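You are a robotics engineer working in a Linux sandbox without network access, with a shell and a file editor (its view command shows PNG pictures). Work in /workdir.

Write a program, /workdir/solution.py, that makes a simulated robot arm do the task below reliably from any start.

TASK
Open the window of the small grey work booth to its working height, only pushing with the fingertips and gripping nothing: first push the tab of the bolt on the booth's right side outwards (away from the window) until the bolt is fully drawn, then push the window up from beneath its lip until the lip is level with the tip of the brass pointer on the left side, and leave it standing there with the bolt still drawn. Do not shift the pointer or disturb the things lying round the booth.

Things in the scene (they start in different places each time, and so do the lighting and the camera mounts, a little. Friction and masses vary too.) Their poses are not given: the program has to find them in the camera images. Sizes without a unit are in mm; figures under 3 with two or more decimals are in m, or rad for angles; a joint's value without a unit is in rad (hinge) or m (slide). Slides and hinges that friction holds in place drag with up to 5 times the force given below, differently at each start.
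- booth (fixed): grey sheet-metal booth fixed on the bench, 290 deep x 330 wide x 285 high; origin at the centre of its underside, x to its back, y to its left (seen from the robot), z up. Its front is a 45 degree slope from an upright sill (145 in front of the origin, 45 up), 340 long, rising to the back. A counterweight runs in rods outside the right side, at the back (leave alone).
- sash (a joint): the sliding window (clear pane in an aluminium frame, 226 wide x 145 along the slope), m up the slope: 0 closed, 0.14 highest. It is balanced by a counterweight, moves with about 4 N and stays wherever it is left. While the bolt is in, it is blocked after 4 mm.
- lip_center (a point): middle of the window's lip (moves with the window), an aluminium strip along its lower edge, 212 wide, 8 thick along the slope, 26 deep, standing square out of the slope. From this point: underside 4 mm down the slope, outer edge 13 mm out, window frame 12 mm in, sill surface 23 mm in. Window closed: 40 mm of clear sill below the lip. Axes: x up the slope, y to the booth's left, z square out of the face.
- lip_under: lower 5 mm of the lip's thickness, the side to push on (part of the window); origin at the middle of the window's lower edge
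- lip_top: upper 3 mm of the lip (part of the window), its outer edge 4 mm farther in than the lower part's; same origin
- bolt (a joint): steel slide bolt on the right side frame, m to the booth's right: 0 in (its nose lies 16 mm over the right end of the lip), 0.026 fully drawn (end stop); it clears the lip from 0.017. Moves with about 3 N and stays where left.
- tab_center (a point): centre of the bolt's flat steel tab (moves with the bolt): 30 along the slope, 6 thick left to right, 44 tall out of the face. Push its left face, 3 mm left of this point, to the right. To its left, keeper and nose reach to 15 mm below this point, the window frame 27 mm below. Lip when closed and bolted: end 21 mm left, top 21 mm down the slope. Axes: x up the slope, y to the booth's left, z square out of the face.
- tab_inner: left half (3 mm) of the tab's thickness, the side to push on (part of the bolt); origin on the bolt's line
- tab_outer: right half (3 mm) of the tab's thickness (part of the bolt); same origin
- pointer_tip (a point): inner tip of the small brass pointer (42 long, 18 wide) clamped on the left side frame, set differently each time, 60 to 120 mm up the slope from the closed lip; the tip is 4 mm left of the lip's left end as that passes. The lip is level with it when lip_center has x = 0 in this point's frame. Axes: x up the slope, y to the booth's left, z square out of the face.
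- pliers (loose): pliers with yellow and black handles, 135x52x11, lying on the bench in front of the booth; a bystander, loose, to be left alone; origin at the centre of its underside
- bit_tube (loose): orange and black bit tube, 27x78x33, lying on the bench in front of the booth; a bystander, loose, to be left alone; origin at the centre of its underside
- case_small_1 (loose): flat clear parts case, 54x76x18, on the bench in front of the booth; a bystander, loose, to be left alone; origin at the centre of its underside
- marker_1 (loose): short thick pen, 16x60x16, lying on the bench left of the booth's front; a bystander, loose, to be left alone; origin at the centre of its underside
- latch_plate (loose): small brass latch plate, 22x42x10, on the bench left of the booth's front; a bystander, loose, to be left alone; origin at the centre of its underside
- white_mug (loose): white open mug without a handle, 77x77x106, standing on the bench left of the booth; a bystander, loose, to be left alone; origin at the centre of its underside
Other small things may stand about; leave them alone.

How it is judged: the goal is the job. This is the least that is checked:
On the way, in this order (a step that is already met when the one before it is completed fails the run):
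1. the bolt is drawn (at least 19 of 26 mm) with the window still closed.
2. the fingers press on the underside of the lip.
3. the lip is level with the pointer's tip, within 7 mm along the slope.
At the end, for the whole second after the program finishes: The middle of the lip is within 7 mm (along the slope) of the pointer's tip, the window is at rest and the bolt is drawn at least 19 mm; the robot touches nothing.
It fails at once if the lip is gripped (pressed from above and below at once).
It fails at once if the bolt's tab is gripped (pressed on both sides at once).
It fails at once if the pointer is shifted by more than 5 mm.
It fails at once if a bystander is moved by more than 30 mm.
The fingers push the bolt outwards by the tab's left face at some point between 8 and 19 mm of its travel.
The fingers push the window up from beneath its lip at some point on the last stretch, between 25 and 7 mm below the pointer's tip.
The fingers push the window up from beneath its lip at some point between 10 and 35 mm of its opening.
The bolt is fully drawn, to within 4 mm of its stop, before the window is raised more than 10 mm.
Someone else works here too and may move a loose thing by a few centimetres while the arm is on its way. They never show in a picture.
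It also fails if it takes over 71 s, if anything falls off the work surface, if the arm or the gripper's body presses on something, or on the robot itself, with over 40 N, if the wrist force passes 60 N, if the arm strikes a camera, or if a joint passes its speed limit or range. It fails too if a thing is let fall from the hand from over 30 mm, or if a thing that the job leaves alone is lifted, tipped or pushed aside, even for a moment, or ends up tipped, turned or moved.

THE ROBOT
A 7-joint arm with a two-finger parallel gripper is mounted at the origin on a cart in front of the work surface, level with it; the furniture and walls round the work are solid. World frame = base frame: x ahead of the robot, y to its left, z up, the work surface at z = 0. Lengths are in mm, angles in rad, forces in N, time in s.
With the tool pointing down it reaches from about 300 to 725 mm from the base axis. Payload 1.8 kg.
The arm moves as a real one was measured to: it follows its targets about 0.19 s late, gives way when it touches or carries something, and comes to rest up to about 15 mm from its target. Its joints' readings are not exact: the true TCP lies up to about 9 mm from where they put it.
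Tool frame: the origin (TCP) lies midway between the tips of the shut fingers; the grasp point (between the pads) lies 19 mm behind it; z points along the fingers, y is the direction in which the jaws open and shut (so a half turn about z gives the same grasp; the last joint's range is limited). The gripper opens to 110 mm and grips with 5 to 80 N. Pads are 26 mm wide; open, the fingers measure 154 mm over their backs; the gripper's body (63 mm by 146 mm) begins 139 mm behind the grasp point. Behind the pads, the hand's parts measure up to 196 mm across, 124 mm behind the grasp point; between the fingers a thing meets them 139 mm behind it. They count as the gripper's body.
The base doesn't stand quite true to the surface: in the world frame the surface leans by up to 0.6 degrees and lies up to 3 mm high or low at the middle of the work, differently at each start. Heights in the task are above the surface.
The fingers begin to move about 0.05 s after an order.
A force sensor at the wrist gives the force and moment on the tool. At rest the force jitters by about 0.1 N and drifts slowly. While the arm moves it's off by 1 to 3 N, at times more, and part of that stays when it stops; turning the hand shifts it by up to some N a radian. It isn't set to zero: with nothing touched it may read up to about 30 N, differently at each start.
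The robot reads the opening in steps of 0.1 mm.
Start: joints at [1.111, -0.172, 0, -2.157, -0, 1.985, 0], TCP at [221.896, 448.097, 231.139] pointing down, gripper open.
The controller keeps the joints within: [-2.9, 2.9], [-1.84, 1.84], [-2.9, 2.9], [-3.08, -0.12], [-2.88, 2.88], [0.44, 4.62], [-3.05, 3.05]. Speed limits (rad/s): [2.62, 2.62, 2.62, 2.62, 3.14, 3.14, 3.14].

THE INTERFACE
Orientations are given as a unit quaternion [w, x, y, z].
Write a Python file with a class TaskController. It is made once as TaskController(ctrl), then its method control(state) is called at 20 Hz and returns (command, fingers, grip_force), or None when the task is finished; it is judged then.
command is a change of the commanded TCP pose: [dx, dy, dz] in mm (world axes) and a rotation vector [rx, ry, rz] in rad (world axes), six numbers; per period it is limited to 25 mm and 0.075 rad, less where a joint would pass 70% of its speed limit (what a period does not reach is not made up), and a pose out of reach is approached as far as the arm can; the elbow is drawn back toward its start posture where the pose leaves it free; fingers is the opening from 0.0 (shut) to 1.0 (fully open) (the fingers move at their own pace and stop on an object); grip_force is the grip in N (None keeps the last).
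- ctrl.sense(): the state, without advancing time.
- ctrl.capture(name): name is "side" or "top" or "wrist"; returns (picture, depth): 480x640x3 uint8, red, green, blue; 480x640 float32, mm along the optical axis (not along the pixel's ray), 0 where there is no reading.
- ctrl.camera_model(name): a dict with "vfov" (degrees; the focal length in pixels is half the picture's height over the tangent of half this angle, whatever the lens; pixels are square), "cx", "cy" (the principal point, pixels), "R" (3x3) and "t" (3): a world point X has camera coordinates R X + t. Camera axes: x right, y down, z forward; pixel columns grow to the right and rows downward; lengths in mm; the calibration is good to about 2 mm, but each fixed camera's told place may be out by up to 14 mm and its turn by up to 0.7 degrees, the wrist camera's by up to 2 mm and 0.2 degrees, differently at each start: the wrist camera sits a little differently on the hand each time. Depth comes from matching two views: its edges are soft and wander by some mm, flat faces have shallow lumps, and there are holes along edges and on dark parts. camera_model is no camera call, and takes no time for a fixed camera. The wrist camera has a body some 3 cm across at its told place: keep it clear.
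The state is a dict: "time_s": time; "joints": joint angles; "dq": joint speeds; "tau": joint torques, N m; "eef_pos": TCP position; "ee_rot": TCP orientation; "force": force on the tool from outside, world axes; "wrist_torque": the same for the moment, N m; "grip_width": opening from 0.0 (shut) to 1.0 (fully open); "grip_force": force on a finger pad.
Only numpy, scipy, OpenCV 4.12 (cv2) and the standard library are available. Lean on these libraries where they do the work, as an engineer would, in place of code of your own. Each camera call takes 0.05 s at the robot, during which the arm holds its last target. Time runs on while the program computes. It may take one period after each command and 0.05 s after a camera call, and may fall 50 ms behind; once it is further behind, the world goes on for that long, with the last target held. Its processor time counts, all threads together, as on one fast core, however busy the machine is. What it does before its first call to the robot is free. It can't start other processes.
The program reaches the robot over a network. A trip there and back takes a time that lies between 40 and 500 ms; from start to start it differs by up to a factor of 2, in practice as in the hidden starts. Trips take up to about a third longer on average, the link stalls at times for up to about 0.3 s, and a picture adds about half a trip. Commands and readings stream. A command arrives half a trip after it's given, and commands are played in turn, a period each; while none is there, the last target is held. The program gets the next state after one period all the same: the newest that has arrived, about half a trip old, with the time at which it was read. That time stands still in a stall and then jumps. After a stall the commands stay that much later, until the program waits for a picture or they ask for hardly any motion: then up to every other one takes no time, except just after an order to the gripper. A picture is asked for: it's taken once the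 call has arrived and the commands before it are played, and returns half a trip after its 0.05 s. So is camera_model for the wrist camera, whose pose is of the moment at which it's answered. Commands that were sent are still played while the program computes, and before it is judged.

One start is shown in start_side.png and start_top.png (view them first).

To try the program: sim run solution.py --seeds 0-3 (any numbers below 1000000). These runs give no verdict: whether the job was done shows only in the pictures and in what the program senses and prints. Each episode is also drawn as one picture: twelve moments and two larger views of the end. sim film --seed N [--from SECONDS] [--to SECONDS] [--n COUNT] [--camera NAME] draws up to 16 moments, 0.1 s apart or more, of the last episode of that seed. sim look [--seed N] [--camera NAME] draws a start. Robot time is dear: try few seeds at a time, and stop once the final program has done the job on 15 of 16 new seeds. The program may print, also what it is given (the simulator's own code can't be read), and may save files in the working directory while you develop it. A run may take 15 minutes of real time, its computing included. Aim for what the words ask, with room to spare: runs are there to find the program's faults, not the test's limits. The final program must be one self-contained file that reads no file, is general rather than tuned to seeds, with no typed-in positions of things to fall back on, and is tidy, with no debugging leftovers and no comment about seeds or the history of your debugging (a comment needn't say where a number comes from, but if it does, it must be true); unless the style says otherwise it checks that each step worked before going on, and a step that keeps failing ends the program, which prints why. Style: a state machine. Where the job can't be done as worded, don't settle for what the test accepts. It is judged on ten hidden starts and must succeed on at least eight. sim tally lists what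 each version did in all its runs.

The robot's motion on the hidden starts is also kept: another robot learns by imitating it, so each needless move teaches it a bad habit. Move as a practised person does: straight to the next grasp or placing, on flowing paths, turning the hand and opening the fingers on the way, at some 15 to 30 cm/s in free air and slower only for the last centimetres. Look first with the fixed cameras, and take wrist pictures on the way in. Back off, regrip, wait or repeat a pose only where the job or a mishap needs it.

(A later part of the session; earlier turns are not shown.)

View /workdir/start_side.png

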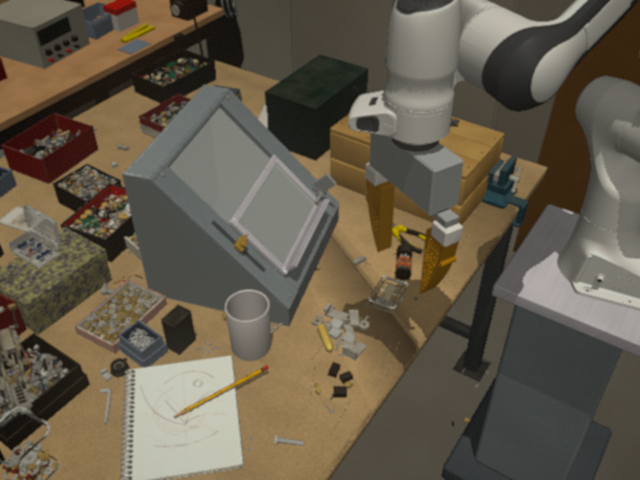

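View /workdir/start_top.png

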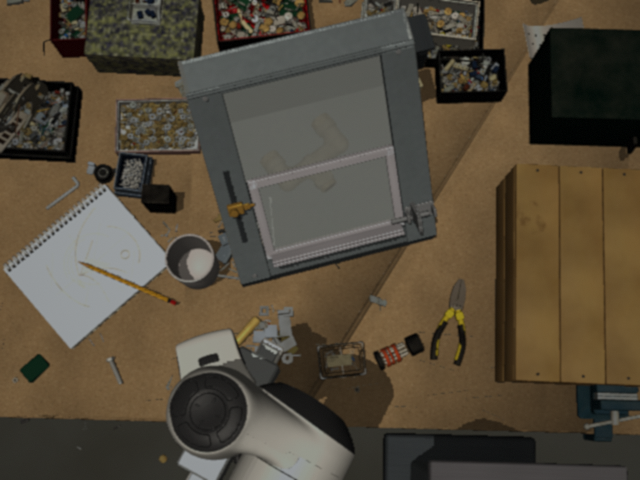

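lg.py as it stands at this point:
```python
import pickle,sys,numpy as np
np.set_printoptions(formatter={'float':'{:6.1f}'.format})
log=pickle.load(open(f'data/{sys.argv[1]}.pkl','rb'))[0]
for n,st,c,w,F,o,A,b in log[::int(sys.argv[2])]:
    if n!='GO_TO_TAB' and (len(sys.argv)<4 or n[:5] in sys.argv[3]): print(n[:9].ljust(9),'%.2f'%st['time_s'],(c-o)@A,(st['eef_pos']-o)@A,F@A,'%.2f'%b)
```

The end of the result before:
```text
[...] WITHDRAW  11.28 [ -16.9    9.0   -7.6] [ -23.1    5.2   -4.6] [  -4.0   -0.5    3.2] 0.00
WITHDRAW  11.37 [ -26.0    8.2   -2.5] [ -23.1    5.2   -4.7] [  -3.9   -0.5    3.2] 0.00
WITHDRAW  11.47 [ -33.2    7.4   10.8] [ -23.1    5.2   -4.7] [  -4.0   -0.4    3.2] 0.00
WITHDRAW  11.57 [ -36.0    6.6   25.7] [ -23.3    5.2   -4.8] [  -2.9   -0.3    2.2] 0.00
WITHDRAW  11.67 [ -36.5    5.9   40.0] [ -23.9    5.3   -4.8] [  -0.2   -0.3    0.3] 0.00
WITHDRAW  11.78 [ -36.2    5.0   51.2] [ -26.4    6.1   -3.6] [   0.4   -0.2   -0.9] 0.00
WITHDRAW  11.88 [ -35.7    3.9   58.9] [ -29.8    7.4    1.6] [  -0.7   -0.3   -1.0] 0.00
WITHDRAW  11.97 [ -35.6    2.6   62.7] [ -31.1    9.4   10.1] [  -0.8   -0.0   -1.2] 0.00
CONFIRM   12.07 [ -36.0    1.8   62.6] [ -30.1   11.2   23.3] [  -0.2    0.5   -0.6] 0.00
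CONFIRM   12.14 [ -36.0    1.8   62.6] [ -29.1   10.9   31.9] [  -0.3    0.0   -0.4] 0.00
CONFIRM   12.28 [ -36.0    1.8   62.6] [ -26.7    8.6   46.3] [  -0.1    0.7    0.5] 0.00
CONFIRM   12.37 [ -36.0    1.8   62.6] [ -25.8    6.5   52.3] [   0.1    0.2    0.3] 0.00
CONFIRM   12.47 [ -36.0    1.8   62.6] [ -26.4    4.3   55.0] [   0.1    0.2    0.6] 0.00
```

```bash
cd /workdir; python3 lg.py r359936 2 DRAW_,RAISE,CHECK,WITHD,REACH
```

View /workdir/pics/film_10_0.png

```text
DRAW_BOLT 3.02 [   4.6  -64.9   74.6] [   0.3  -65.0   80.2] [   0.2   -0.3   -0.1] 0.00
DRAW_BOLT 3.12 [   7.9  -69.0   65.2] [   0.4  -65.2   80.1] [   0.1   -0.1    0.0] 0.00
DRAW_BOLT 3.22 [  12.1  -75.3   52.0] [   0.5  -65.2   80.1] [   0.1    0.1   -0.2] 0.00
DRAW_BOLT 3.33 [  15.9  -81.5   38.7] [   1.5  -65.7   79.3] [  -0.1    0.4    0.4] 0.00
DRAW_BOLT 3.42 [  18.9  -87.4   26.9] [   3.6  -67.6   75.8] [   0.3    0.5    0.3] 0.00
DRAW_BOLT 3.52 [  20.4  -93.1   18.9] [   6.4  -71.3   69.3] [  -0.6    0.2    0.9] 0.00
DRAW_BOLT 3.61 [  20.9  -98.6   16.3] [   9.5  -75.9   60.4] [  -0.5    0.2   -0.3] 0.00
DRAW_BOLT 3.73 [  21.0 -100.6   15.9] [  13.5  -82.9   46.7] [   0.2    0.2   -0.9] 0.00
DRAW_BOLT 3.82 [  21.2 -103.4   15.5] [  15.6  -88.8   35.9] [   0.5   -0.2   -1.1] 0.00
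DRAW_BOLT 3.92 [  21.5 -106.1   15.1] [  16.4  -95.0   26.2] [  -0.4   -0.0   -0.9] 0.00
DRAW_BOLT 4.03 [  22.0 -109.2   14.5] [  16.1  -99.9   19.9] [  -0.5   -0.3   -0.4] 0.00
DRAW_BOLT 4.12 [  22.6 -112.6   14.0] [  16.0 -102.3   17.7] [  -0.1   -0.2   -0.6] 0.00
DRAW_BOLT 4.22 [  23.2 -116.1   13.7] [  16.5 -104.0   17.2] [   0.0   -0.2   -0.2] 0.00
DRAW_BOLT 4.31 [  23.6 -119.6   13.4] [  17.2 -105.9   16.8] [   0.2   -0.0   -0.4] 0.00
DRAW_BOLT 4.43 [  23.9 -123.1   13.2] [  18.5 -109.7   16.2] [  -0.6    1.9    0.6] 0.00
DRAW_BOLT 4.49 [  24.0 -126.6   13.1] [  19.2 -109.8   16.0] [  -0.4    3.0    1.2] 0.00
DRAW_BOLT 4.62 [  24.1 -130.1   12.9] [  20.0 -110.1   15.9] [  -0.9    3.7    1.4] 0.00
DRAW_BOLT 4.72 [  24.0 -133.6   12.8] [  20.5 -110.3   15.8] [  -1.2    4.8    1.9] 0.00
DRAW_BOLT 4.83 [  23.9 -137.1   12.7] [  21.0 -111.0   15.6] [  -1.1    5.5    2.5] 0.00
DRAW_BOLT 4.92 [  23.7 -140.7   12.7] [  21.7 -112.9   15.3] [  -1.2    5.3    3.0] 0.00
DRAW_BOLT 5.02 [  23.3 -144.3   12.7] [  22.4 -115.7   14.8] [  -0.8    5.0    3.4] 0.00
DRAW_BOLT 5.12 [  22.9 -147.2   12.8] [  23.3 -119.7   14.2] [  -0.4    5.1    3.4] 0.00
DRAW_BOLT 5.22 [  22.3 -149.2   13.0] [  23.9 -123.4   13.6] [  -0.4    5.4    3.5] 0.00
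DRAW_BOLT 5.33 [  21.7 -150.6   13.2] [  24.4 -127.0   13.1] [  -0.4    5.1    4.3] 0.00
DRAW_BOLT 5.42 [  21.0 -151.7   13.6] [  24.7 -130.1   12.6] [  -0.2    4.9    3.9] 0.00
DRAW_BOLT 5.53 [  20.2 -152.9   14.0] [  24.9 -133.3   12.1] [   0.5    4.9    4.2] 0.00
DRAW_BOLT 5.63 [  19.5 -154.3   14.4] [  25.1 -134.8   11.9] [   0.1    7.0    5.3] 0.00
DRAW_BOLT 5.73 [  18.7 -156.2   14.9] [  25.0 -134.5   12.1] [   0.4    6.3    4.1] 0.00
DRAW_BOLT 5.82 [  18.0 -158.6   15.3] [  25.0 -134.6   12.1] [   0.3    6.9    3.7] 0.00
DRAW_BOLT 5.93 [  17.3 -161.5   15.8] [  24.9 -134.7   12.2] [   0.5    7.5    3.5] 0.00
DRAW_BOLT 6.03 [  16.5 -165.0   16.2] [  24.9 -134.8   12.2] [   0.4    8.2    3.0] 0.00
DRAW_BOLT 6.09 [  15.8 -168.8   16.6] [  24.9 -134.9   12.3] [   0.7    8.9    2.8] 0.00
DRAW_BOLT 6.22 [  15.1 -172.8   17.0] [  24.9 -135.0   12.4] [   0.9   10.4    2.3] 0.00
DRAW_BOLT 6.33 [  14.3 -177.0   17.4] [  24.9 -135.2   12.5] [   0.6   11.8    1.9] 0.00
DRAW_BOLT 6.42 [  13.6 -181.4   17.7] [  24.9 -135.3   12.6] [   1.2   12.9    1.3] 0.00
CHECK_BOL 7.72 [  -1.4  -22.7   54.1] [  -2.9  -40.1   55.6] [  -0.1    0.1   -0.2] 0.00
CHECK_BOL 7.83 [  -1.4  -22.7   54.1] [  -4.0  -30.7   57.7] [  -0.3    0.5    0.6] 0.00
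CHECK_BOL 7.92 [  -1.4  -22.7   54.1] [  -3.5  -25.2   58.2] [  -0.4   -0.0    0.5] 0.00
CHECK_BOL 7.99 [  -1.4  -22.7   54.1] [  -2.5  -22.0   57.8] [   0.5    0.4    0.3] 0.00
REACH_UND 8.09 [  -1.1  -25.9   53.0] [  -0.1  -23.8   56.4] [   0.0    0.0    0.0] 0.00
REACH_UND 8.47 [  -7.1  -24.3   50.4] [  -0.5  -22.9   54.4] [  -0.1   -0.1   -0.3] 0.00
REACH_UND 8.57 [ -18.1  -21.9   44.1] [  -0.5  -23.0   54.3] [  -0.2   -0.0    0.0] 0.00
REACH_UND 8.68 [ -28.2  -19.6   33.5] [  -0.6  -23.1   54.2] [   0.0   -0.1    0.1] 0.00
REACH_UND 8.78 [ -34.5  -18.1   19.9] [  -2.6  -23.4   53.2] [   0.5   -0.1    0.0] 0.00
REACH_UND 8.88 [ -34.6  -17.1    7.4] [  -8.3  -24.4   50.3] [   0.3   -0.6    0.5] 0.00
REACH_UND 8.98 [ -29.2  -15.3   -0.8] [ -16.4  -24.5   44.5] [   0.0    0.2    0.1] 0.00
REACH_UND 9.07 [ -24.6  -12.3   -2.3] [ -23.6  -24.0   38.0] [   0.1    0.4    0.2] 0.00
RAISE_WIN 9.17 [ -17.9   -9.0   -2.4] [ -32.0  -25.0   28.3] [  -1.1    0.2    0.2] 0.00
RAISE_WIN 9.28 [ -11.3   -5.2   -2.3] [ -36.4  -26.3   17.0] [  -1.3    0.2   -0.2] 0.00
RAISE_WIN 9.38 [  -5.5   -1.6   -2.1] [ -33.6  -24.1    7.3] [  -1.0   -0.6   -0.4] 0.00
RAISE_WIN 9.49 [   0.1    1.3   -2.6] [ -26.5  -17.8    1.5] [  -0.7    0.4   -0.9] 0.00
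RAISE_WIN 9.55 [   6.1    3.7   -3.2] [ -21.6  -14.6   -0.4] [  -4.0   -1.2    5.9] 0.00
RAISE_WIN 9.69 [  12.1    5.5   -3.6] [ -18.9  -11.3   -1.7] [  -3.4   -1.5    0.9] 0.00
RAISE_WIN 9.78 [  18.0    7.0   -3.9] [ -17.2   -9.1   -1.5] [  -4.2   -1.9    1.4] 0.00
RAISE_WIN 9.87 [  24.1    8.1   -4.3] [ -14.1   -7.1   -1.4] [  -4.3   -1.8    1.2] 0.00
RAISE_WIN 9.99 [  30.1    8.9   -4.7] [  -7.2   -4.6   -1.5] [  -4.7   -1.6    1.4] 0.00
RAISE_WIN 10.07 [  36.1    9.4   -5.1] [  -2.4   -3.4   -1.7] [  -4.0   -1.6    1.3] 0.00
RAISE_WIN 10.19 [  42.1    9.8   -5.4] [   5.7   -1.8   -2.1] [  -3.7   -1.2    1.9] 0.00
RAISE_WIN 10.28 [  48.1    9.9   -5.6] [  11.6   -0.9   -2.4] [  -3.8   -2.1    1.7] 0.00
RAISE_WIN 10.35 [  54.1   10.0   -5.8] [  15.8   -0.4   -2.6] [  -3.9   -1.9    2.1] 0.00
RAISE_WIN 10.48 [  60.1    9.9   -6.0] [  23.9    0.4   -3.0] [  -3.7   -1.7    2.0] 0.00
RAISE_WIN 10.58 [  66.1    9.8   -6.1] [  30.0    0.7   -3.3] [  -4.1   -1.4    1.9] 0.00
RAISE_WIN 10.67 [  72.1    9.7   -6.2] [  35.1    0.9   -3.4] [  -4.2   -1.5    2.5] 0.00
RAISE_WIN 10.79 [  78.1    9.6   -6.2] [  42.7    1.0   -3.6] [  -4.0   -1.2    2.4] 0.00
RAISE_WIN 10.88 [  84.1    9.4   -6.3] [  48.2    0.9   -3.7] [  -4.1   -1.7    2.2] 0.00
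RAISE_WIN 10.98 [  88.9    9.3   -6.3] [  54.3    0.7   -3.8] [  -3.9   -1.7    2.5] 0.00
RAISE_WIN 11.07 [  92.5    9.2   -6.4] [  59.3    0.6   -3.8] [  -4.2   -1.4    2.7] 0.00
RAISE_WIN 11.19 [  95.0    9.1   -6.4] [  66.9    0.4   -3.9] [  -3.9   -1.3    2.6] 0.00
RAISE_WIN 11.28 [  96.8    9.1   -6.4] [  71.8    0.3   -3.9] [  -3.9   -1.3    2.2] 0.00
RAISE_WIN 11.38 [  98.2    9.1   -6.4] [  77.5    0.2   -4.0] [  -3.4   -1.6    2.4] 0.00
RAISE_WIN 11.48 [  98.8    9.1   -6.4] [  81.7    0.2   -4.1] [  -3.6   -1.6    2.0] 0.00
RAISE_WIN 11.58 [  99.2    9.0   -6.4] [  84.7    0.4   -4.3] [  -3.5   -1.4    2.1] 0.00
RAISE_WIN 11.68 [  99.5    8.9   -6.3] [  86.7    0.8   -4.5] [  -3.9   -1.7    2.1] 0.00
CHECK_LEV 11.78 [  99.7    8.8   -6.3] [  87.9    1.1   -4.7] [  -3.6   -1.3    2.0] 0.00
WITHDRAW  12.14 [ -16.9    8.6   -5.4] [ -22.6    1.5   -4.7] [  -3.7   -1.5    2.0] 0.00
WITHDRAW  12.24 [ -25.5    8.4    0.4] [ -22.6    1.5   -4.7] [  -3.5   -1.6    2.2] 0.00
WITHDRAW  12.32 [ -31.7    8.1   14.1] [ -22.6    1.5   -4.7] [  -3.6   -1.5    2.1] 0.00
WITHDRAW  12.45 [ -34.1    7.9   29.0] [ -22.9    1.8   -4.7] [  -1.6   -1.1    0.6] 0.00
WITHDRAW  12.55 [ -34.6    7.5   42.9] [ -23.4    3.7   -4.2] [   0.6   -0.3   -0.4] 0.00
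WITHDRAW  12.63 [ -34.4    6.6   53.6] [ -24.6    6.6   -2.2] [   0.6    0.1   -0.6] 0.00
WITHDRAW  12.75 [ -34.4    5.0   60.5] [ -26.7   11.2    5.4] [  -0.3   -0.3   -0.3] 0.00
WITHDRAW  12.83 [ -35.1    3.1   63.7] [ -27.2   13.7   14.2] [  -0.0    0.2   -0.9] 0.00
```

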